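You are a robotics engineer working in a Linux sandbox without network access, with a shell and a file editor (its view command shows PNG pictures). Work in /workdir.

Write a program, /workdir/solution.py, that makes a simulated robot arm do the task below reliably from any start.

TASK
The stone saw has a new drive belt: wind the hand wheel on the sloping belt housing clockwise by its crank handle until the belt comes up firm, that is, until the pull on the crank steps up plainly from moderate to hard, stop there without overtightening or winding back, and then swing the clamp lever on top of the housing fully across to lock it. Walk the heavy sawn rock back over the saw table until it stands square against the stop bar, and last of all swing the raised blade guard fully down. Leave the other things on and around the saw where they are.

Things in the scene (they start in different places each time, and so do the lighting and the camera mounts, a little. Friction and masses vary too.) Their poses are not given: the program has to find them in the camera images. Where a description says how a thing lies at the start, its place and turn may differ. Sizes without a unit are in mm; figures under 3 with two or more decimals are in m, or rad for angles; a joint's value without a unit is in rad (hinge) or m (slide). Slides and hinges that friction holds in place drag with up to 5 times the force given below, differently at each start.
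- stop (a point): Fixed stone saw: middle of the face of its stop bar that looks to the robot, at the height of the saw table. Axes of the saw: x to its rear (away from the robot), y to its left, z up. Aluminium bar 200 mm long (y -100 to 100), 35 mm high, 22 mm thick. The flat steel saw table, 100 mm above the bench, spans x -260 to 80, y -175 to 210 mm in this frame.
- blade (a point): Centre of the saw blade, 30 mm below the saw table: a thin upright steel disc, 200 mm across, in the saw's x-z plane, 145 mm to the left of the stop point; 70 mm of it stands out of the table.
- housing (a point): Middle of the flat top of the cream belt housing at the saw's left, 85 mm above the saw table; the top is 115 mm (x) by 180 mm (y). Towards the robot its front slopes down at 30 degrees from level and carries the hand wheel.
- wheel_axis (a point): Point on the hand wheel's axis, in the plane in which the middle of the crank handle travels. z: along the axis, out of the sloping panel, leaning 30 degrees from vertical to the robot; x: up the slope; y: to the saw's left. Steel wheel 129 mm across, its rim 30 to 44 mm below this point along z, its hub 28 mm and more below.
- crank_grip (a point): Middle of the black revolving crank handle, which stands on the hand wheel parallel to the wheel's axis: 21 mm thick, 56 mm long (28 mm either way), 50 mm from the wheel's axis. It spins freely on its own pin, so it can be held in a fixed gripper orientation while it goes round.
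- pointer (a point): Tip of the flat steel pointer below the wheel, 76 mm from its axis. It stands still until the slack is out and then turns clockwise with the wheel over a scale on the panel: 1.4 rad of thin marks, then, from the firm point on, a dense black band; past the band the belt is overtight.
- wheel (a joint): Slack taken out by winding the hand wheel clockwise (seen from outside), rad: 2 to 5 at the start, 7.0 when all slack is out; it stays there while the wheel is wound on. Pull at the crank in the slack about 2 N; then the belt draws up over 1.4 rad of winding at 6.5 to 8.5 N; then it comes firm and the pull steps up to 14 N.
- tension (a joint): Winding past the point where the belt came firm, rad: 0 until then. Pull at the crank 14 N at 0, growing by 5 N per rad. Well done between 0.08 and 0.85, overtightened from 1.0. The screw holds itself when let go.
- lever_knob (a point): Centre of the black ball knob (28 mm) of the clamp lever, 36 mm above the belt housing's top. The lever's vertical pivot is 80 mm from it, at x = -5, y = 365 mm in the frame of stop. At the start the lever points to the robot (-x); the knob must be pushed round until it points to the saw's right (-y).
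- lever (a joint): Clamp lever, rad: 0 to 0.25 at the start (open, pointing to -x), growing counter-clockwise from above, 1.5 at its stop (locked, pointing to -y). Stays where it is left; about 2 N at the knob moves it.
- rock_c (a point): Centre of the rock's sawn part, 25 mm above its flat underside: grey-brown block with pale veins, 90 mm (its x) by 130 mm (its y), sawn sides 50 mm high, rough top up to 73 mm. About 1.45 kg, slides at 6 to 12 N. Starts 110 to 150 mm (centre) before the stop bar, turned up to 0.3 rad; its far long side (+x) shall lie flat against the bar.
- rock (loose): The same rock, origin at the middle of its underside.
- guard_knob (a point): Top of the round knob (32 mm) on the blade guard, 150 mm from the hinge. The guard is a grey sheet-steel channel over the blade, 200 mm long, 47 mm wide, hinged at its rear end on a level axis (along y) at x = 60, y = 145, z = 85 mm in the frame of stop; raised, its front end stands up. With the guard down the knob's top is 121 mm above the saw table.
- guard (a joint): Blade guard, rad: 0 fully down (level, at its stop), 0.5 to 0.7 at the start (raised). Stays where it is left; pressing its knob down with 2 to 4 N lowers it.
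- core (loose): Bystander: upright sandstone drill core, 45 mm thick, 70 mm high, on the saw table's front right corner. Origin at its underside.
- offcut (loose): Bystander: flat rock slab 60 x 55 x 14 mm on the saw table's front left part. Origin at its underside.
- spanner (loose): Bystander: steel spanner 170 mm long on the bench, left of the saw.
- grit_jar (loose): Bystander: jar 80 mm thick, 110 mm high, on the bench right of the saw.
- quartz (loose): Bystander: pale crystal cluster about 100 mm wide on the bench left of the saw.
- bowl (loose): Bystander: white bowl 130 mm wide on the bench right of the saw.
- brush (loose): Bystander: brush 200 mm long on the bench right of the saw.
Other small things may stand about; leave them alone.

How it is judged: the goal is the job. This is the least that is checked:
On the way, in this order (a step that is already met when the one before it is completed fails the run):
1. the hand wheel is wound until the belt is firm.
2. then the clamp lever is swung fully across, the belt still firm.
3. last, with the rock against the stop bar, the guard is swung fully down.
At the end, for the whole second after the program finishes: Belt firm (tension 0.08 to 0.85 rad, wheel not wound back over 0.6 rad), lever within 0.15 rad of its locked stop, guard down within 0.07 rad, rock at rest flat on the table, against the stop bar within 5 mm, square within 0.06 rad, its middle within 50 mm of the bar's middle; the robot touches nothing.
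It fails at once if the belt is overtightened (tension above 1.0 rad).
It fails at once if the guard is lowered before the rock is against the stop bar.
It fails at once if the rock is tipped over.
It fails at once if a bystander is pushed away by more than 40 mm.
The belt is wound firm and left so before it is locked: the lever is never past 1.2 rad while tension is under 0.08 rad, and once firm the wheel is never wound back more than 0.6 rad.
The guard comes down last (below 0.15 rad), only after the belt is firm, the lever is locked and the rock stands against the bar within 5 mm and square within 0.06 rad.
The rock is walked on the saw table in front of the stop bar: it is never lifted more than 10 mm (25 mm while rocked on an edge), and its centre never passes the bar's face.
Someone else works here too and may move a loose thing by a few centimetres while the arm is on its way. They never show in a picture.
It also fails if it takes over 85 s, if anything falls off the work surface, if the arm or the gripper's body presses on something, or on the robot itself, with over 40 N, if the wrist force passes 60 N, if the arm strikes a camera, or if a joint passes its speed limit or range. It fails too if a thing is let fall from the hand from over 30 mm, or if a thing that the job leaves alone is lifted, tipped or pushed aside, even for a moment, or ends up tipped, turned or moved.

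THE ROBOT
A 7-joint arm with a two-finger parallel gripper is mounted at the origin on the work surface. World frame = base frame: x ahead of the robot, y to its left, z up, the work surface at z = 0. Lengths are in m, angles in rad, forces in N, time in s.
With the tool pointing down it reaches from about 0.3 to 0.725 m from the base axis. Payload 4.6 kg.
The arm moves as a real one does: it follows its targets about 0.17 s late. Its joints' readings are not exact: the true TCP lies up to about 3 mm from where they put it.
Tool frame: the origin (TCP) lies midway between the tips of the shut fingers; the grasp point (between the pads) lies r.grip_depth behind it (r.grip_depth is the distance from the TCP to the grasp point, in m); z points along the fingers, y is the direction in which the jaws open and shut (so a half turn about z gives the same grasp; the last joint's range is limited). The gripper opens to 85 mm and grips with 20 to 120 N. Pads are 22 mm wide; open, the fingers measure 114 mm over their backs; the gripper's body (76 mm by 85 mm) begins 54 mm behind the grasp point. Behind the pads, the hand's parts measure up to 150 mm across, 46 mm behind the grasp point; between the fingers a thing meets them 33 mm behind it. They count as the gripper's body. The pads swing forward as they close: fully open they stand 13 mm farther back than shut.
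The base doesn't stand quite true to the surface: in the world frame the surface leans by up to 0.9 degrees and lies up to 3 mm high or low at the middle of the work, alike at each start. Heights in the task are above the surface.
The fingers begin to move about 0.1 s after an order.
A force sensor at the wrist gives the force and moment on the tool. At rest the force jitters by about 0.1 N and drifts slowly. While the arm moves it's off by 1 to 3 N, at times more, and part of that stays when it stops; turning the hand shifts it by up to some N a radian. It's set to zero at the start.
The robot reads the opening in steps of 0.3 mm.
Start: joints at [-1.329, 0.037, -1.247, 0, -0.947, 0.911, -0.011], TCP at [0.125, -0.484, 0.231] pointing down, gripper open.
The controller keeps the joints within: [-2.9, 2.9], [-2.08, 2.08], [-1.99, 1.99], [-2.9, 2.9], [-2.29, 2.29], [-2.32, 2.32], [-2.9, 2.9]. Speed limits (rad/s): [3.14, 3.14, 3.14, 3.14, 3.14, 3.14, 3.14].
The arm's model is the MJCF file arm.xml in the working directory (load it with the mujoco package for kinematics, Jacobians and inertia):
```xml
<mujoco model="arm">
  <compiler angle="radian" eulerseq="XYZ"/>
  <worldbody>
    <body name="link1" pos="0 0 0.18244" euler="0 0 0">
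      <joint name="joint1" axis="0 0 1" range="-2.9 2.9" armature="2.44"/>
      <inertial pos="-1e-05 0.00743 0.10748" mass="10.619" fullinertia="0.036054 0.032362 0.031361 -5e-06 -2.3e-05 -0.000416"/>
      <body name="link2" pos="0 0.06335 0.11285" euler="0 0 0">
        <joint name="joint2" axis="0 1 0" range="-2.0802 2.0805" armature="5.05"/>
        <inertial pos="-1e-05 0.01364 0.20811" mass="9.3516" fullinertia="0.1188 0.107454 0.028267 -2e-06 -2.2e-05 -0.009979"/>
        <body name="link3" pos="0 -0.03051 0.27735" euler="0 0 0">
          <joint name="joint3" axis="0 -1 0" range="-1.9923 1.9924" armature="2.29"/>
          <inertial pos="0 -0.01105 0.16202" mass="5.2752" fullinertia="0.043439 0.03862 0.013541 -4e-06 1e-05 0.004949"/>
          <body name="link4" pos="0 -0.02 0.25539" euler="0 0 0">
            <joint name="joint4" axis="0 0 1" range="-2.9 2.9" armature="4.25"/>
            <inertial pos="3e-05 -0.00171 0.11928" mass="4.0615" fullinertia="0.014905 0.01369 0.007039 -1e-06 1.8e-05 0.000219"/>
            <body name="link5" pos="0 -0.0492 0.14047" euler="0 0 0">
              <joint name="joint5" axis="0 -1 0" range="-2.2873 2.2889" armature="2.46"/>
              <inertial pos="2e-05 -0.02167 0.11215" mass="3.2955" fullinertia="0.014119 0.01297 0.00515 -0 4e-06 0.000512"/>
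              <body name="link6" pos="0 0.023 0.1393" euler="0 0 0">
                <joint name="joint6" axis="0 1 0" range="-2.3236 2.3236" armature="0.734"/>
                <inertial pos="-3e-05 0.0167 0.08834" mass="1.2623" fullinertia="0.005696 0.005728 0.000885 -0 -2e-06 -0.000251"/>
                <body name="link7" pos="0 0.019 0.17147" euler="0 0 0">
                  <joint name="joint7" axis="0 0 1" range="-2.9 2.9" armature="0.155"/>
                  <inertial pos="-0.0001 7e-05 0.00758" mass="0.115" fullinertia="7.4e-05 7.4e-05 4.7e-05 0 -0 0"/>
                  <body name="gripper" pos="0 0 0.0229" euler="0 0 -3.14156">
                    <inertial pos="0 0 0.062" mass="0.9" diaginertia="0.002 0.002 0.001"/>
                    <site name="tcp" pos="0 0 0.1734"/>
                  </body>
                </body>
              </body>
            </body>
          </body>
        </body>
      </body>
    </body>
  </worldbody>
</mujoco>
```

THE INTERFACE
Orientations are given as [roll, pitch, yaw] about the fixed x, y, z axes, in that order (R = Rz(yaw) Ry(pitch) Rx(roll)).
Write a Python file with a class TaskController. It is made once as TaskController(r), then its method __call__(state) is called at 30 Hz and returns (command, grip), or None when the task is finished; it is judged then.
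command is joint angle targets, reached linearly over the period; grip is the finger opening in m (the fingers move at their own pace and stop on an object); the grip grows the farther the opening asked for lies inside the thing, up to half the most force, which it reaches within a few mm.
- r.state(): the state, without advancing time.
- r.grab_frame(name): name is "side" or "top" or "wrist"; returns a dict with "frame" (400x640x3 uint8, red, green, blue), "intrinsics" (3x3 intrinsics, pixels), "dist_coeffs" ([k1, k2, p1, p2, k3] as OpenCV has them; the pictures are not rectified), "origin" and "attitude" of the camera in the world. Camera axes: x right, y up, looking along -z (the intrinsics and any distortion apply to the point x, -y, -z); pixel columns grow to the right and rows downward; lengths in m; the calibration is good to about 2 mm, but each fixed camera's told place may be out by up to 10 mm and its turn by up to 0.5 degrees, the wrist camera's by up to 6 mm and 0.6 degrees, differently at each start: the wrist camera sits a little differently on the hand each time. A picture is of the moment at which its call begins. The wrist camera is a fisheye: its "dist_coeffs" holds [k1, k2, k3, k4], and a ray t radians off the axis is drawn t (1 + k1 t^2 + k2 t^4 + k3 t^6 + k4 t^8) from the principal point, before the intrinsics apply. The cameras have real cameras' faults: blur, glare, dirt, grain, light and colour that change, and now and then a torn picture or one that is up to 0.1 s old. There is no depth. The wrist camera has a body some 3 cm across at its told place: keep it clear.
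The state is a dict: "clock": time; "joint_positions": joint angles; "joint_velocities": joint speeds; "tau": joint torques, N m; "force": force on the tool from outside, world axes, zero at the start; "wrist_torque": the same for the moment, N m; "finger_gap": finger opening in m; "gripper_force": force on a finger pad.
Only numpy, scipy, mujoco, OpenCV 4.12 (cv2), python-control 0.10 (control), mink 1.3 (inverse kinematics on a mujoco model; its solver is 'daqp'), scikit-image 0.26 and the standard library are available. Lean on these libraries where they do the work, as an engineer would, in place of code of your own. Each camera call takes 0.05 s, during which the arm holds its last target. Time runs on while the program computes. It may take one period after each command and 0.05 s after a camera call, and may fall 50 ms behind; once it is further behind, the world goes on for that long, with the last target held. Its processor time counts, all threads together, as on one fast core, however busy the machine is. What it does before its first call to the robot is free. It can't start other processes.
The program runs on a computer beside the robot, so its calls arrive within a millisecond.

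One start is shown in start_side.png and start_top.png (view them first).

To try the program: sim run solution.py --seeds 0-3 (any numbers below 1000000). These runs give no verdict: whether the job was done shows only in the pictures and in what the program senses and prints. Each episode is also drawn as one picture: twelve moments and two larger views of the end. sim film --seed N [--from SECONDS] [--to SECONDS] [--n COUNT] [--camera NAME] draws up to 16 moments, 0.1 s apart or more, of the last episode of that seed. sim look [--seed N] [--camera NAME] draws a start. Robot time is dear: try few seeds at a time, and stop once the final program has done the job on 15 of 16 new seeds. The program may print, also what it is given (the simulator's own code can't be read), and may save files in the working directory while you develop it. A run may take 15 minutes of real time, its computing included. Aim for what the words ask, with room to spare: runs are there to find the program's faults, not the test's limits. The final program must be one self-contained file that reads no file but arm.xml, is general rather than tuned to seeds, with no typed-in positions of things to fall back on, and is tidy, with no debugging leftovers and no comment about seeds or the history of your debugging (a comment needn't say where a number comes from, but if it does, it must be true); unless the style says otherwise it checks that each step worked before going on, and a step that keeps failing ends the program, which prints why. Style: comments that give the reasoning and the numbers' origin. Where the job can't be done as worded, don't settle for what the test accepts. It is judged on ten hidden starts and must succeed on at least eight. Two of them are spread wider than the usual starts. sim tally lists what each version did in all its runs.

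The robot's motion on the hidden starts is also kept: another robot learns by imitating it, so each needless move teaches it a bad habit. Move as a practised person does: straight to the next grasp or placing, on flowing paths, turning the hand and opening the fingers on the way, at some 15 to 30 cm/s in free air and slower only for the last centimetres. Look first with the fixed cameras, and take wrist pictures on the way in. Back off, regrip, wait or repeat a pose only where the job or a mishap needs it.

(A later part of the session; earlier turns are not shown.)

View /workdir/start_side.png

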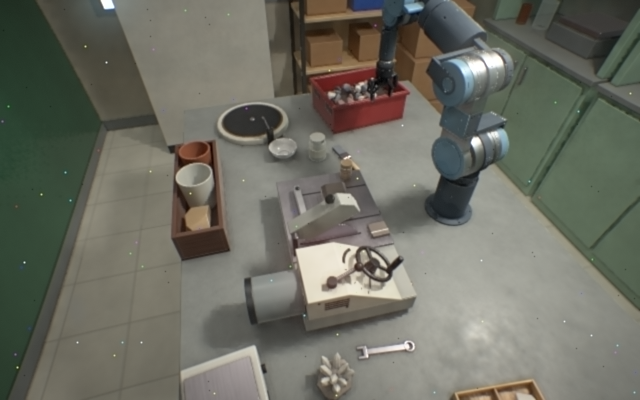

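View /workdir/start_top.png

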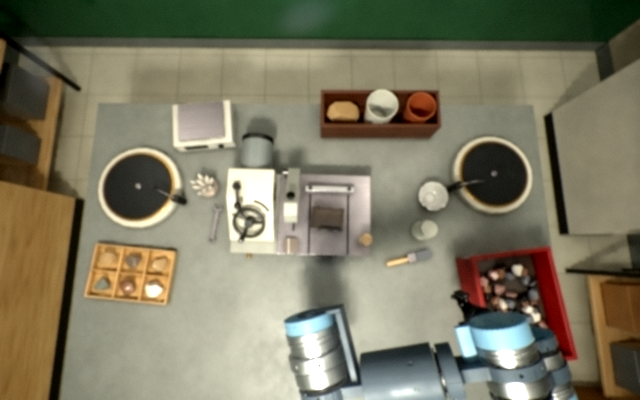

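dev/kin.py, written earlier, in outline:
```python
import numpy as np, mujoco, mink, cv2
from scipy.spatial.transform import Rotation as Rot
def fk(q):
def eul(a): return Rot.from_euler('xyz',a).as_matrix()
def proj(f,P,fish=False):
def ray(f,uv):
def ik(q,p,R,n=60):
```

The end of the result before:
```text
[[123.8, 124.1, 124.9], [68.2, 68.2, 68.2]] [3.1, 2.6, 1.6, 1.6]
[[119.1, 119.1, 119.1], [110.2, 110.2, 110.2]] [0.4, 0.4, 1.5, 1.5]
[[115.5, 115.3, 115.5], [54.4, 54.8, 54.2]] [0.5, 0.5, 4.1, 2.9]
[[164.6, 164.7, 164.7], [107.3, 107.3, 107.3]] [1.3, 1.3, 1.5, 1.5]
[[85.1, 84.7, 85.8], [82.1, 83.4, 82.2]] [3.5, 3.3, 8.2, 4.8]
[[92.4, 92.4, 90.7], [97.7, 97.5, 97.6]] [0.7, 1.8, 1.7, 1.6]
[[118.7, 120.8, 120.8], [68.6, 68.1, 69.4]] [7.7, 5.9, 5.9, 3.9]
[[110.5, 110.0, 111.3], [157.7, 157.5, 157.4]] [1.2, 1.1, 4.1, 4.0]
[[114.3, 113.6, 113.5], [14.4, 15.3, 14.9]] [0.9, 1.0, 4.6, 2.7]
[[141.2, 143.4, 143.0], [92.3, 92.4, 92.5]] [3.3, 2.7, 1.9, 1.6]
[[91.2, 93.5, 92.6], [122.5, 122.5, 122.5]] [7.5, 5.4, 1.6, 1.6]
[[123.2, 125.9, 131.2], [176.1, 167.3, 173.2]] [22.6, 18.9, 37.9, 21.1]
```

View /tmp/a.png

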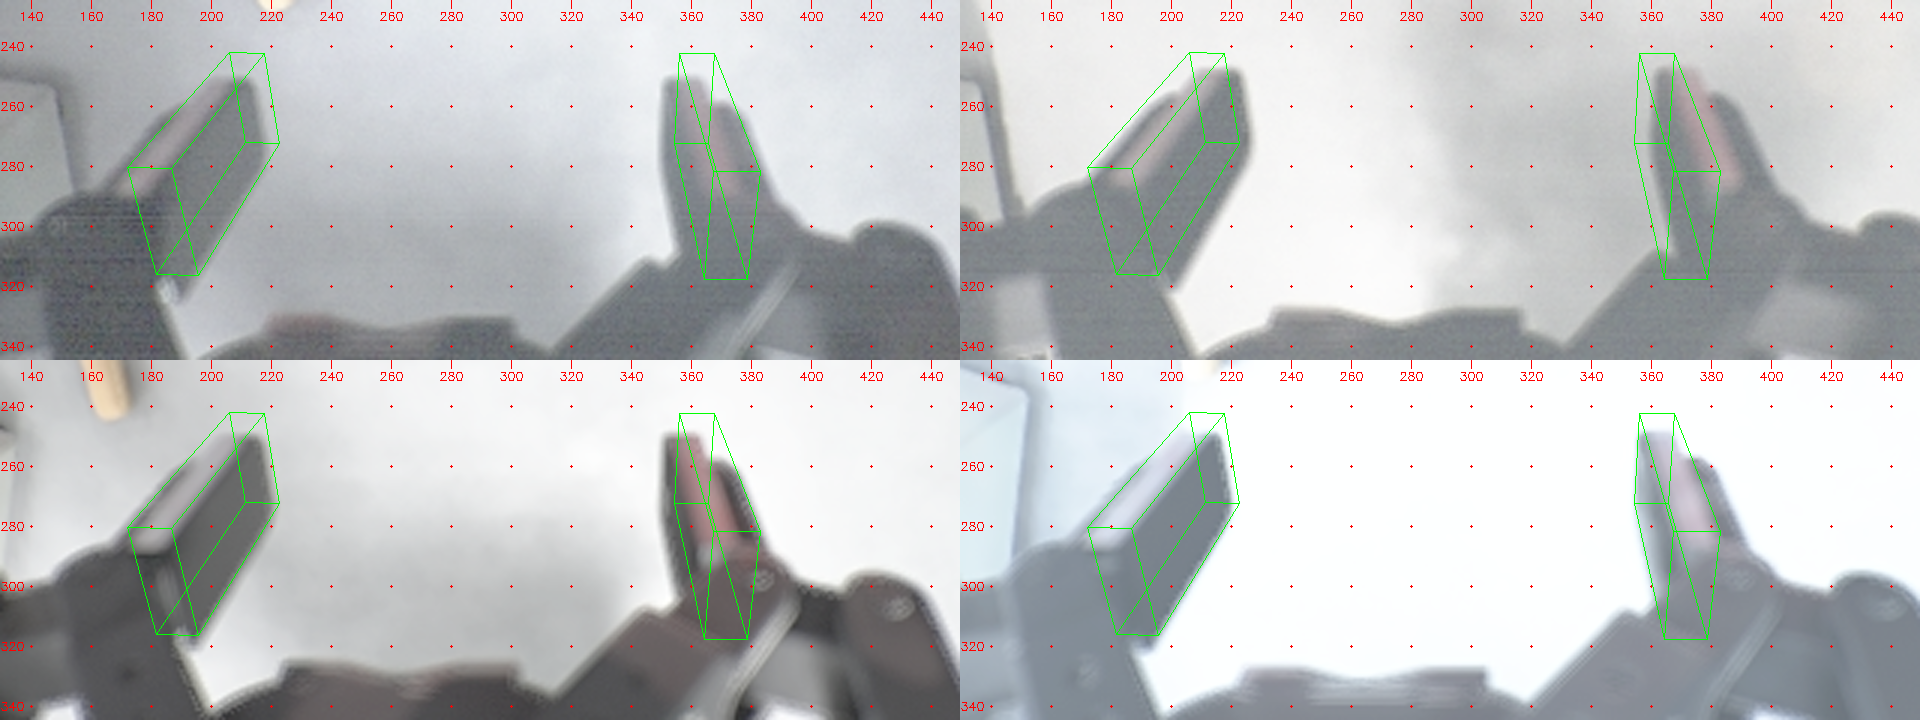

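```bash
cd /workdir; cat > dev/part_vision.py <<'E'
"""Tension the stone saw's belt, lock it, set the rock against the stop, lower the guard.

Seeing: an edge model of the saw is found in the two fixed cameras and then refined,
together with the cameras' own placing errors, by wrist pictures taken on the way in.
Moving: rounded Cartesian paths in free air; each contact is ended by the wrist force.

Units are m, rad, N and s. Places on the saw are in the frame of the stop bar (x to the
rear, y to the left, z up from the saw table). "Given" numbers are from the task
description; "measured" ones were triangulated from calibrated pictures of the saw.
"""
from collections import deque

import cv2
import mink
import mujoco
import numpy as np
from scipy.interpolate import BSpline
from scipy.ndimage import maximum_filter
from scipy.spatial.transform import Rotation, Slerp

cv2.setNumThreads(1)  # all threads' time is counted, so extra ones gain nothing

MM = 1e-3
X, Y, Z = np.eye(3)


class Failure(Exception):
    """A step did not work and it is not safe or useful to go on."""


def mm(*values):
    return np.array(values, float) * MM


def turn(rotvec):
    return cv2.Rodrigues(np.asarray(rotvec, float))[0]


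def pose(position=(0, 0, 0), rotation=np.eye(3)):
    out = np.eye(4)
    out[:3, :3], out[:3, 3] = rotation, position
    return out


def nudge(six):
    """The pose for a small shift and rotation vector."""
    return pose(six[:3], turn(six[3:]))


def place(frame, points):
    return points @ frame[:3, :3].T + frame[:3, 3]


def unit(v):
    return v / np.maximum(np.linalg.norm(v, axis=-1, keepdims=True), 1e-12)


def wrap(angle):
    return (angle + np.pi) % (2 * np.pi) - np.pi


def spoke(angle):
    """Unit vector(s) in the x-y plane."""
    return np.stack([np.cos(angle), np.sin(angle), np.zeros_like(angle)], -1)


# ------------------------------------------------------------------------ the saw

TABLE_HEIGHT = 0.100                                    # given
WHEEL_LEAN = np.radians(30)                             # given
WHEEL = pose(mm(-164, 315, 99.4), turn(-WHEEL_LEAN * Y))  # wheel_axis; place measured
CRANK_RADIUS, HANDLE_THICKNESS = 0.050, 0.021           # given
LEVER_PIVOT = mm(-5, 365, 121)                          # given, at the knob's height
LEVER_LENGTH, LEVER_BALL, LEVER_LOCKED = 0.080, 0.014, 1.5  # given
GUARD_HINGE = mm(60, 145, 85)                           # given
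GUARD_KNOB = mm(-150, 0, 36)                            # given: its top, from the hinge
ROCK_HALF = mm(45, 65)                                  # given
ROCK_SIDE = 0.050                                       # given: height of the sawn sides


def lever_knob(angle):
    return LEVER_PIVOT - LEVER_LENGTH * spoke(angle)


def guard_frame(angle):
    return pose(GUARD_HINGE, turn(angle * Y))


# An outline is an array with a row per sample: point (3), direction of the edge there
# (3) and a radius. Radius 0 is a plain edge. Otherwise it is the centre line of a dark
# rod, found from both its flanks, so that blur and overexposure do not shift it.

def line(start, end, count, radius=0.0):
    along = (np.arange(count)[:, None] + 0.5) / count
    return np.c_[start + along * (end - start), np.tile(unit(end - start), (count, 1)),
                 np.full(count, radius)]


def arc(centre, size, first, last, count, radius):
    angles = first + (last - first) * (np.arange(count) + 0.5) / count
    return np.c_[centre + size * spoke(angles), spoke(angles + np.pi / 2),
                 np.full(count, radius)]


def ball(centre, radius):
    """A dark blob is a dark rod whichever way it is crossed."""
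    return arc(centre, 0.0, 0.0, np.pi, 6, radius)


def moved(frame, outline):
    return np.c_[place(frame, outline[:, :3]), outline[:, 3:6] @ frame[:3, :3].T, outline[:, 6]]


SAW_OUTLINE = np.vstack([
    moved(WHEEL, arc(mm(0, 0, -37), 0.0575, 0, 2 * np.pi, 36, 0.007)),    # wheel rim, given
    moved(WHEEL, arc(mm(0, 0, -70), 0.082, -1.08, -0.21, 6, 0.002)),      # black band, measured
    ball(mm(-5, 365, 104), 0.015),                                        # lever boss, measured
    *[ball(mm(11, y, 37), 0.007) for y in (-80, 80)],                     # bar bolts, measured
    *[line(mm(-255, y, 0), mm(-20, y, 0), 12, 0.003) for y in (-80, 80)],  # slots, measured
    *[line(mm(x, -70, 35), mm(x, 70, 35), 5) for x in (0, 22)],           # bar top, given
    line(mm(80, -175, 0), mm(80, 100, 0), 8),                             # table, given
    line(mm(-260, -175, 0), mm(80, -175, 0), 8),
    line(mm(-260, -175, 0), mm(-260, 110, 0), 8),
    line(mm(67.5, 225, 85), mm(67.5, 405, 85), 8),                        # housing, measured
    *[line(mm(67.5, y, 85), mm(-47.5, y, 85), 5) for y in (225, 405)],
    *[line(mm(-47.5, y, 85), mm(-215, y, -11.7), 7) for y in (225, 405)],
])

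# The parts that move, each as a function of its joint angle, with the angles to try.
# The crank's angle is anticlockwise from the wheel's x axis; it stands on one of three spokes.
CRANK_OUTLINE = np.vstack([
    line(mm(50, 0, -24), mm(50, 0, 26), 9, HANDLE_THICKNESS / 2),
    ball(mm(50, 0, 18), HANDLE_THICKNESS / 2),
    *[line(0.022 * spoke(a) - 0.037 * Z, 0.048 * spoke(a) - 0.037 * Z, 3, 0.004)
      for a in np.radians([0, 120, 240])]])
JOINTS = {
    "crank": (np.radians(np.arange(-180, 180, 2.0)),
              lambda a: moved(WHEEL @ pose(rotation=turn(a * Z)), CRANK_OUTLINE)),
    "lever": (np.arange(-0.1, 1.65, 0.02), lambda a: ball(lever_knob(a), LEVER_BALL)),
    "guard": (np.arange(-0.06, 0.95, 0.015), lambda a: moved(guard_frame(a), np.vstack([
        ball(GUARD_KNOB - 0.006 * Z, 0.015),
        # Top and bottom edges of the channel, measured.
        *[line(mm(-40, y, z), mm(-170, y, z), 4) for y in (-23.5, 23.5) for z in (12, -60)],
        line(mm(-172, -20, 12), mm(-172, 20, 12), 3)]))),
}
JOINT_OUTLINES = {name: np.array([shape(a) for a in angles])
                  for name, (angles, shape) in JOINTS.items()}

# Edges of the fully open pads in the tool frame, as the wrist camera sees them against
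# the bench. Their directions are such that the finger is on the same hand of each.
PAD_OUTLINE = np.vstack([
    line(*[mm(x, side * y, z) for x, y, z in ends[::side]], count)
    for side in (1, -1)
    for ends, count in (([(8.5, 48.5, -14.5), (8.5, 43.5, -14.5)], 3),
                        ([(6, 42.7, -13.5), (-7, 42.7, -13.5)], 5),
                        ([(-11, 42.7, -19), (-11, 42.7, -42)], 5))])


def hidden(points, eye, frame, low, high):
    """Which points a box (corners low and high in frame) hides from the eye."""
    inverse = np.linalg.inv(frame)
    points = place(inverse, points)
    ray = place(inverse, eye) - points + 1e-9
    near, far = (low - points) / ray, (high - points) / ray
    return np.maximum(np.minimum(near, far).max(1), 0) < np.maximum(near, far).min(1)


# ------------------------------------------------------------------------- seeing

class Picture:
    """One camera picture. `view` takes model points to OpenCV's camera axes."""

    def __init__(self, name, shot, twist=np.zeros(6)):
        self.name, self.twist = name, twist
        self.matrix, self.distortion = shot["intrinsics"], shot["dist_coeffs"]
        self.told = pose(shot["origin"], Rotation.from_euler("xyz", shot["attitude"]).as_matrix()
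                         @ np.diag([1.0, -1.0, -1.0]))
        self.view = np.linalg.inv(self.told)
        self.rgb = shot["frame"]
        grey = cv2.cvtColor(self.rgb, cv2.COLOR_RGB2GRAY).astype(np.float32)
        self.grey = cv2.GaussianBlur(grey, (0, 0), 0.8)
        self.slope = cv2.merge([cv2.Sobel(self.grey, -1, 1, 0, scale=1 / 8),
                                cv2.Sobel(self.grey, -1, 0, 1, scale=1 / 8)])
        # Edges are judged against those around them, which evens out glare and gloom.
        self.contrast = np.sqrt(cv2.blur(self.slope[..., 0] ** 2 + self.slope[..., 1] ** 2,
                                         (41, 41)) + 0.1)

    @property
    def eye(self):
        return np.linalg.inv(self.view)[:3, 3]

    def project(self, seen):
        """Pixels of camera-frame points (cv2's versions also build Jacobians: too slow)."""
        k = self.distortion
        if self.name == "wrist":
            off = np.hypot(seen[..., 0], seen[..., 1]) + 1e-9
            t = np.arctan2(off, seen[..., 2])
            scale = t * np.polyval([*k[::-1], 1], t * t) / off
        else:
            r2 = (seen[..., 0] ** 2 + seen[..., 1] ** 2) / seen[..., 2] ** 2
            scale = np.polyval([k[4], k[1], k[0], 1], r2) / seen[..., 2]
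        return seen[..., :2] * scale[..., None] * np.diag(self.matrix)[:2] + self.matrix[:2, 2]

    def pixels(self, points):
        return self.project(place(self.view, points))

    def shows(self, points):
        """Which points are inside the picture and not behind the hand."""
        u, v = self.pixels(points).T
        good = (u > 8) & (u < 631) & (v > 8) & (v < 391)
        if self.name == "wrist":  # the hand fills a wedge below row 235, measured
            good &= (v < 235) | (np.abs(u - 290) > v - 135)
        return good

    @staticmethod
    def sample(image, pixels):
        return cv2.remap(image, pixels.astype(np.float32), None, cv2.INTER_LINEAR,
                         borderMode=cv2.BORDER_REPLICATE)

    def across(self, outline):
        """Per sample: its pixel, the unit normal there, and pixels of offset along that
        normal per metre that the point moves in the camera frame."""
        seen = place(self.view, outline[:, :3])
        pixel = self.project(seen)
        jacobian = (self.project(seen[:, None] + 1e-5 * np.eye(3)) - pixel[:, None]) / 1e-5
        along = unit(np.einsum("ni,nij->nj", outline[:, 3:6] @ self.view[:3, :3].T, jacobian))
        normal = along[:, ::-1] * [1, -1]
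        return pixel, normal, np.einsum("nij,nj->ni", jacobian, normal)

    def response(self, outline, offsets, signed=False):
        """How well (0 to 1) the picture bears each sample out at each pixel offset."""
        pixel, normal, gain = self.across(outline)

        def rise(rows, shift):
            at = pixel[rows, None] + (offsets + shift)[..., None] * normal[rows, None]
            slope = self.sample(self.slope, at)
            ahead = np.einsum("nkj,nj->nk", slope, normal[rows])
            askew = np.einsum("nkj,nj->nk", slope, normal[rows, ::-1] * [1, -1])
            return np.sign(ahead) * np.maximum(np.abs(ahead) - 0.5 * np.abs(askew), 0)

        strength = np.zeros((len(outline), len(offsets)))
        rod = outline[:, 6] > 0
        if not rod.all():
            step = rise(~rod, 0.0)
            strength[~rod] = np.maximum(step, 0) if signed else np.abs(step)
        if rod.any():
            half = (outline[rod, 6] * np.linalg.norm(gain[rod], axis=1))[:, None]
            for share in (0.8, 1.0):  # overexposure makes dark things look thinner
                width = np.maximum(share * half, 1.4)
                flanks = np.maximum(rise(rod, width), 0) * np.maximum(-rise(rod, -width), 0)
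                strength[rod] = np.maximum(strength[rod], np.sqrt(flanks))
        return strength / (strength + self.sample(self.contrast, pixel[:, None]))

    def vote(self, image, outline, centre, reach, step, yaws, signed=False):
        """Score a level model at every yaw and every place on a grid around centre.

        The image is unwarped onto each height at which the model has samples, so that
        trying all places is only adding shifted copies. Returns scores and their axes.
        """
        margin = int(np.linalg.norm(outline[:, :2], axis=1).max() / step) + 6
        count = np.round(np.asarray(reach) / step).astype(int)
        xs, ys = (c + step * np.arange(-n - margin, n + margin + 1) for c, n in zip(centre, count))
        heights = np.round(outline[:, 2] / 0.012) * 0.012 if not signed else outline[:, 2]
        layers = {}
        for height in np.unique(heights):
            # The warp is smooth, so every fourth point of it is worked out, the rest filled in.
            grid = np.stack(np.meshgrid(xs[0] + 4 * step * np.arange(len(xs) // 4 + 2),
                                        ys[0] + 4 * step * np.arange(len(ys) // 4 + 2),
                                        [height], indexing="ij"), -1)[:, :, 0]
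            warp = cv2.warpAffine(self.pixels(grid).astype(np.float32), np.eye(2, 3) * 4,
                                  (len(ys), len(xs)))
            layers[height] = self.sample(image, warp)
        rows, columns = 2 * count + 1
        scores = np.zeros((len(yaws), rows, columns), np.float32)
        for score, yaw in zip(scores, yaws):
            turned = moved(pose(rotation=turn(yaw * Z)), outline)
            middle = turned[:, :2] / step + margin
            flank = unit(turned[:, [4, 3]] * [1, -1]) * (1 + turned[:, 6:] / step)
            spots = np.round([middle - flank, middle, middle + flank]).astype(int).swapaxes(0, 1)
            for spot, height, radius in zip(spots.tolist(), heights, outline[:, 6]):
                left, mid, right = (layers[height][i:i + rows, j:j + columns] for i, j in spot)
                if radius:
                    score += np.clip(np.minimum(left, right) - mid, -0.3, 1)
                elif signed:
                    score += np.clip(left - right, -0.5, 1)
                else:
                    score += 0.6 * np.minimum(np.abs(left - right), 1)
        return scores / len(outline), (yaws, xs[margin:-margin], ys[margin:-margin])


def best(scores, axes):
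    """The top score and the axis values at which it lies."""
    index = np.unravel_index(scores.argmax(), scores.shape)
    return scores[index], [axis[i] for axis, i in zip(axes, index)]


class Scene:
    """What is known of the saw and the rock.

    An iterated Kalman filter holds small corrections to the saw's pose and to each
    camera's told pose. Methods that take long are generators, which yield between
    slices of work so that the arm can be kept moving meanwhile.
    """

    SLOTS = {"side": slice(6, 12), "top": slice(12, 18), "wrist": slice(18, 24)}

    def __init__(self):
        self.base = np.eye(4)
        self.state = np.zeros(24)
        # Standard deviations: about half the stated limits for the cameras and the
        # bench's height and lean; the coarse search's accuracy for the saw's x, y and yaw.
        self.cov = np.diag(np.r_[0.012, 0.012, 0.003, 0.007, 0.007, 0.03,
                                 np.tile(np.repeat([0.005, 0.0045], 3), 2),
                                 np.repeat([0.003, 0.0055], 3)] ** 2)
        self.random = np.random.default_rng(0)
        self.evidence = {name: np.zeros(len(angles)) for name, (angles, _) in JOINTS.items()}
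        self.rock = None  # x, y and yaw on the saw table

    @property
    def saw(self):
        return self.base @ nudge(self.state[:6])

    def angle(self, joint):
        return JOINTS[joint][0][self.evidence[joint].argmax()]

    def find_saw(self, pictures):
        """Coarse search of the bench in front of the arm, as far as the arm reaches."""
        middle = mm(-90, 120, 0)  # turning about the model's middle keeps the grids small
        outline = moved(pose(-middle), SAW_OUTLINE)
        total = 0
        for picture in pictures:
            picture.view = np.linalg.inv(picture.told) @ pose(TABLE_HEIGHT * Z)
            scores, axes = picture.vote(picture.grey / (2 * picture.contrast.clip(1.0)), outline,
                                        (0.52, 0.0), (0.2, 0.28), 0.005,
                                        np.arange(-0.55, 0.56, 0.05))
            # The cameras' told poses may disagree by some 15 mm at the saw.
            total = total + scores + maximum_filter(scores, (1, 5, 5))
        _, (yaw, x, y) = best(total, axes)
        self.base = pose((x, y, TABLE_HEIGHT), turn(yaw * Z)) @ pose(-middle)

    def visible(self, picture, points):
        """Which points of the saw the picture can show; the hiding boxes lie just inside
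        the housing, the guard and the rock."""
        boxes = [(np.eye(4), mm(-44, 228, -20), mm(64, 402, 82)),
                 (WHEEL, mm(-90, -87, -160), mm(90, 87, -74))]
        if self.evidence["guard"].any():
            boxes.append((guard_frame(self.angle("guard")), mm(-203, -25, -62), mm(10, 25, 14)))
        if self.rock is not None:
            boxes.append((pose((*self.rock[:2], 0), turn(self.rock[2] * Z)),
                          np.r_[-ROCK_HALF, 0], np.r_[ROCK_HALF, 0.06]))
        eye = picture.eye
        return picture.shows(points) & ~np.any([hidden(points, eye, *b) for b in boxes], axis=0)

    def see_saw(self, picture):
        """Refine the saw's pose; returns whether the picture matched the model."""
        if picture.name == "wrist":  # the joints' reading errors change as the arm moves
            self.cov[:3, :3] += np.eye(3) * 0.0006 ** 2
        return (yield from self.fit(picture, SAW_OUTLINE, None))

    def see_pads(self, picture, tool):
        """Learn how the wrist camera sits on the hand from where it sees the open pads."""
        return (yield from self.fit(picture, PAD_OUTLINE, tool))

    def fit(self, picture, outline, tool):
        """One filter update from an outline on the saw, or on the hand if its pose is given."""
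        slot, on_saw = self.SLOTS[picture.name], tool is None
        # Six more unknowns belong to this picture alone: a little shake, and how far
        # back along the camera's path it was taken (it may be up to 0.1 s old).
        prior = np.r_[self.state, np.zeros(6)]
        cov = np.zeros((30, 30))
        cov[:24, :24] = self.cov
        cov[24:, 24:] = (np.diag(np.repeat([0.0004, 0.001], 3) ** 2)
                         + 0.04 ** 2 * np.outer(picture.twist, picture.twist))

        def aim(state):
            camera = picture.told @ nudge(state[slot]) @ nudge(state[24:])
            picture.view = np.linalg.inv(camera) @ (self.base @ nudge(state[:6]) if on_saw else tool)

        def sensitivity():
            gain = picture.across(outline)[2]
            out = np.zeros((len(outline), 30))
            if on_saw:
                out[:, :3] = gain @ picture.view[:3, :3]
                out[:, 3:6] = np.cross(outline[:, :3], out[:, :3])
            out[:, slot] = out[:, 24:] = np.c_[-gain, np.cross(gain, place(picture.view, outline[:, :3]))]
            return out

        aim(prior)
        if on_saw:
            outline = outline[self.visible(picture, outline[:, :3])]
        if len(outline) < 20:
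            return False
        rows = np.arange(len(outline))
        trust = np.where(outline[:, 6] > 0, 1.0, 0.5)  # plain edges shift with the exposure

        # First get onto the right edges: draw states from the prior, keep the best, narrow.
        span = 30 if picture.name == "wrist" else 12
        profile = picture.response(outline, np.arange(-span, span + 1.0), not on_saw) * trust[:, None]
        yield
        root = np.linalg.cholesky(cov)
        shifts = sensitivity() @ root
        _, size, ways = np.linalg.svd(shifts, full_matrices=False)
        ways = ways[:6]  # a picture only tells the six freedoms between camera and model
        shifts = shifts @ ways.T
        draw = np.zeros(6)
        for blur in (3.0, 2.0, 1.2, 0.7):
            smooth = cv2.GaussianBlur(profile, (int(4 * blur) | 1, 1), blur)
            spread = np.minimum(1.3, (4 if blur == 3.0 else 0.8) * blur * len(rows) ** 0.5 / size[:6])
            draws = draw + np.r_[np.zeros((1, 6)), self.random.normal(size=(600, 6)) * spread]
            index = np.clip(np.rint(draws @ shifts.T).astype(int) + span, 0, 2 * span)
            score = smooth[rows, index].sum(1) - 0.002 * len(rows) * (draws ** 2).sum(1)
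            draw = draws[np.argsort(score)[-6:]].mean(0)
        state = prior + root @ ways.T @ draw
        yield

        # Then Gauss-Newton on the nearest edges. The 1.2 px is about twice the edges'
        # scatter, because neighbouring samples share their errors.
        information = np.linalg.inv(cov)
        offsets = np.arange(-5, 5.01, 0.25)
        for gate in (3.0, 2.0, 1.5):
            aim(state)
            profile = picture.response(outline, offsets, not on_saw)
            peak = (profile * np.exp(-0.5 * (offsets / (2 * gate)) ** 2)).argmax(1)
            error, strength = offsets[peak], profile[rows, peak]
            weight = trust * np.clip(strength / 0.4, 0, 1) ** 2 / (1 + (error / gate) ** 2) ** 2 / 1.2 ** 2
            jacobian = sensitivity()
            total = information + jacobian.T @ (weight[:, None] * jacobian)
            state = state + np.linalg.solve(total, jacobian.T @ (weight * error)
                                            - information @ (state - prior))
            yield
        aim(state)
        picture.match = np.average((np.abs(error) <= 1.5) & (strength > 0.15), weights=trust)
        picture.surprise = (state - prior) @ information @ (state - prior)
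        if picture.match < 0.4 or picture.surprise > 40:  # torn, washed out or mistaken
            return False
        self.state, self.cov = state[:24], np.linalg.inv(total)[:24, :24]
        return True

    def see_joint(self, picture, joint):
        """Add a fitted picture's support for each angle of a moving part; returns it."""
        outlines = JOINT_OUTLINES[joint]
        flat = outlines.reshape(-1, 7)
        support = picture.response(flat, np.zeros(1))[:, 0] * picture.shows(flat[:, :3])
        support = support.reshape(outlines.shape[:2]).mean(1)
        self.evidence[joint] += support
        return support

    def see_rock(self, picture):
        """Find the rock anywhere before the bar in a fitted picture; returns whether it did."""
        # The rock is browner than the steel under every light, and mostly darker.
        colour = cv2.log(cv2.GaussianBlur(picture.rgb, (0, 0), 1.0).astype(np.float32) + 8)
        brown = cv2.transform(colour, np.array([[1.0, -0.25, -1.0]]))
        corners = np.c_[ROCK_HALF * [[1, -1], [1, 1], [-1, 1], [-1, -1]], np.zeros(4)]
        yield
        guess = self.rock if self.rock is not None else mm(-130, 0, 0)
        centre, reach, yaws = (-0.125, 0.0), (0.095, 0.09), np.arange(-0.6, 0.61, 0.075)
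        for step in (0.005, 0.002):
            # Of a side that faces the camera the foot makes the outline, else the top.
            eye = (picture.eye - (*guess[:2], 0)) @ turn(guess[2] * Z)
            edges = []
            for start, end in zip(corners, np.roll(corners, -1, 0)):
                lift = Z * (0 if np.cross(end - start, eye - start)[2] < 0 else ROCK_SIDE)
                edges.append(line(start + lift, end + lift, 6))
            score, (yaw, x, y) = best(*picture.vote(brown / 0.2, np.vstack(edges), centre, reach,
                                                    step, yaws, signed=True))
            guess = np.array([x, y, yaw])
            centre, reach, yaws = (x, y), (0.01, 0.01), yaw + np.arange(-0.09, 0.091, 0.015)
            yield
        picture.rock = score, guess
        outline = place(pose((x, y, ROCK_SIDE), turn(yaw * Z)), corners)
        if score < 0.15 or picture.shows(outline).sum() < 3:
            return False
        self.rock = guess
        return True


def finish(work):
    """Run a sliced computation through at once and return its result."""
    while True:
        try:
            next(work)
        except StopIteration as stop:
            return stop.value
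E
cat > dev/vt.py <<'E'
import sys,time,pickle,glob; sys.path.insert(0,'dev')
from part_vision import *
import kin
np.set_printoptions(precision=3,suppress=True,linewidth=200)
def draw(pic,sc,box=None,s=3,out=None,gamma=1,rock=None):
    O=out if out is not None else np.vstack([SAW_OUTLINE[sc.visible(pic,SAW_OUTLINE[:,:3])]]+[JOINTS[j][1](sc.angle(j)) for j in JOINTS])
    rock=rock if rock is not None else sc.rock
    if out is None and rock is not None:
        c=np.c_[ROCK_HALF*[[1,-1],[1,1],[-1,1],[-1,-1]],np.full(4,.05)]
        O=np.vstack([O]+[moved(pose((*rock[:2],0),turn(rock[2]*Z)),line(a,b,8)) for a,b in zip(c,np.roll(c,-1,0))])
    px,n,g=pic.across(O); w=O[:,6]*np.linalg.norm(g,axis=1)
    if box is None: box=(0,0,640,400)
    elif len(box)==2:
        m=px.mean(0); x0=int(np.clip(m[0]-box[0]/2,0,640-box[0])); y0=int(np.clip(m[1]-box[1]/2,0,400-box[1])); box=(x0,y0,x0+box[0],y0+box[1])
    im=pic.rgb[box[1]:box[3],box[0]:box[2],::-1]; im=(255*(im/max(im.max(),1))**gamma).astype(np.uint8)
    im=cv2.resize(im,None,fx=s,fy=s,interpolation=cv2.INTER_CUBIC)
    for sg in (1,-1):
        for p,r in zip((px+sg*n*w[:,None]-box[:2]+.5)*s,w):
            if np.abs(p).max()<1e4: cv2.circle(im,(int(p[0]),int(p[1])),1,(0,255,0) if r else (0,0,255),-1)
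    return im
def grid(T,n,fn):
    T=T+[T[0]*0]*(-len(T)%n); cv2.imwrite(fn,np.vstack([np.hstack(T[i:i+n]) for i in range(0,len(T),n)]))
def med(L): return dict(L[0],frame=np.median([x['frame'] for x in L],axis=0).astype(np.uint8))
if __name__=='__main__':
  A=[];B=[];C=[]
  for f in sorted(glob.glob('data/p0_*.pkl')):
    d=pickle.load(open(f,'rb')); sc=Scene()
    P=[Picture(n,med(d[n])) for n in ('side','top')]
    t=time.process_time(); sc.find_saw(P); t1=time.process_time()
    ok=[]
    for p in P:
        ok.append(finish(sc.see_saw(p))); 
        for j in JOINTS: s=sc.see_joint(p,j); ok.append(round(float(JOINTS[j][0][s.argmax()]),2))
    t2=time.process_time(); finish(sc.see_rock(P[1])); t3=time.process_time()
    w=Picture('wrist',d['wrist'][0]); okw=finish(sc.see_pads(w,pose(*kin.fk(d['state']['joint_positions']))))
    print(sc.saw[:3,3],Rotation.from_matrix(sc.saw[:3,:3]).as_euler('xyz'),ok,np.array([[p.match,p.surprise] for p in P+[w]]).ravel(),'\n    rock',P[1].rock,np.array([t1-t,t2-t1,t3-t2]),sc.state[18:]*1e3)
    A.append(draw(P[0],sc,(160,160),3,gamma=.8)); B.append(draw(P[1],sc,(160,120),3,gamma=.7)); C.append(draw(w,sc,(170,230,410,330),2,PAD_OUTLINE))
  grid(A,4,'/tmp/a.png'); grid(B+[np.vstack([c,c*0])[:360] for c in C[:4]],4,'/tmp/b.png')
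E
python dev/vt.py
```

View /tmp/a.png

View /tmp/b.png

```text
[ 0.598 -0.069  0.099] [0.001 0.004 0.137] [True, 1.88, 0.84, 0.52, True, 1.85, 0.06, 0.52] [0.731 2.002 0.966 2.324 0.231 2.01 ] 
    rock (np.float32(0.31320405), array([-0.125, -0.007,  0.015])) [0.531 0.197 0.1  ] [0. 0. 0. 0. 0. 0.]
[ 0.631 -0.138  0.099] [-0.     0.004 -0.198] [True, -2.51, 0.22, 0.61, True, -2.51, 0.22, 0.61] [0.774 1.099 0.949 0.85  0.231 8.096] 
    rock (np.float32(0.21067078), array([-0.117,  0.01 ,  0.15 ])) [0.539 0.193 0.083] [0. 0. 0. 0. 0. 0.]
[ 0.611 -0.108  0.1  ] [ 0.001  0.002 -0.161] [True, 2.41, 0.22, 0.63, True, 2.37, 0.24, 0.65] [0.752 1.072 0.957 1.145 0.346 8.935] 
    rock (np.float32(0.5194013), array([-0.125,  0.005, -0.345])) [0.531 0.191 0.088] [0. 0. 0. 0. 0. 0.]
[ 0.647 -0.029  0.099] [ 0.002  0.002 -0.09 ] [True, 1.82, 0.12, 0.61, True, 1.75, 0.1, 0.6] [0.731 0.989 0.974 1.265 0.269 9.016] 
    rock (np.float32(0.19084705), array([-0.147, -0.003, -0.27 ])) [0.527 0.192 0.083] [0. 0. 0. 0. 0. 0.]
[ 0.67  -0.143  0.098] [0.003 0.003 0.106] [True, 2.72, 0.88, 0.55, True, -1.82, 0.2, 0.55] [0.803 1.004 0.902 3.415 0.154 3.412] 
    rock (np.float32(0.41369605), array([-0.134, -0.007, -0.195])) [0.532 0.189 0.087] [0. 0. 0. 0. 0. 0.]
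[ 0.692 -0.179  0.101] [-0.004  0.004  0.141] [True, -3.11, 0.82, 0.61, True, 1.19, 0.16, 0.63] [0.774 2.507 0.936 1.617 0.192 7.063] 
    rock (np.float32(0.26853403), array([-0.138, -0.013,  0.27 ])) [0.527 0.193 0.089] [0. 0. 0. 0. 0. 0.]
[ 0.624 -0.078  0.1  ] [-0.004  0.001 -0.055] [True, 1.92, 0.0, 0.54, True, 1.92, 0.0, 0.55] [0.774 0.422 0.974 1.747 0.115 0.228] 
    rock (np.float32(0.51698774), array([-0.104,  0.001, -0.   ])) [0.531 0.196 0.089] [0. 0. 0. 0. 0. 0.]
[ 0.642 -0.065  0.099] [0.003 0.002 0.112] [True, 1.88, 0.1, 0.65, True, 1.88, 0.08, 0.66] [ 0.722  2.095  0.949  1.761  0.231 10.636] 
    rock (np.float32(0.20433436), array([-0.12,  0.01,  0.27])) [0.532 0.197 0.088] [0. 0. 0. 0. 0. 0.]
[ 0.667 -0.072  0.101] [-0.     0.004  0.111] [True, 3.0, 0.0, 0.61, True, -1.99, 0.06, 0.61] [0.803 1.039 0.932 0.185 0.269 1.973] 
    rock (np.float32(0.6293542), array([-0.117,  0.   , -0.12 ])) [0.42  0.161 0.065] [0. 0. 0. 0. 0. 0.]
[ 0.642 -0.176  0.1  ] [ 0.001  0.002 -0.106] [True, 2.58, 0.26, 0.65, True, 2.65, 0.24, 0.65] [0.782 0.363 0.923 1.07  0.269 3.595] 
    rock (np.float32(0.29556125), array([-0.129,  0.017,  0.12 ])) [0.334 0.128 0.05 ] [0. 0. 0. 0. 0. 0.]
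[ 0.673 -0.143  0.098] [ 0.001  0.004 -0.143] [True, 1.5, 0.06, 0.66, True, -0.63, 0.04, 0.65] [0.765 1.234 0.94  2.841 0.231 0.81 ] 
    rock (np.float32(0.2813222), array([-0.13, -0.01,  0.12])) [0.331 0.115 0.056] [0. 0. 0. 0. 0. 0.]
[ 0.62 -0.15  0.1 ] [-0.002  0.003 -0.19 ] [True, 1.88, 0.14, 0.6, True, -2.23, 0.18, 0.63] [0.718 1.192 0.94  4.021 0.192 6.68 ] 
    rock (np.float32(0.026157716), array([-0.203, -0.088, -0.225])) [0.339 0.117 0.048] [0. 0. 0. 0. 0. 0.]
```

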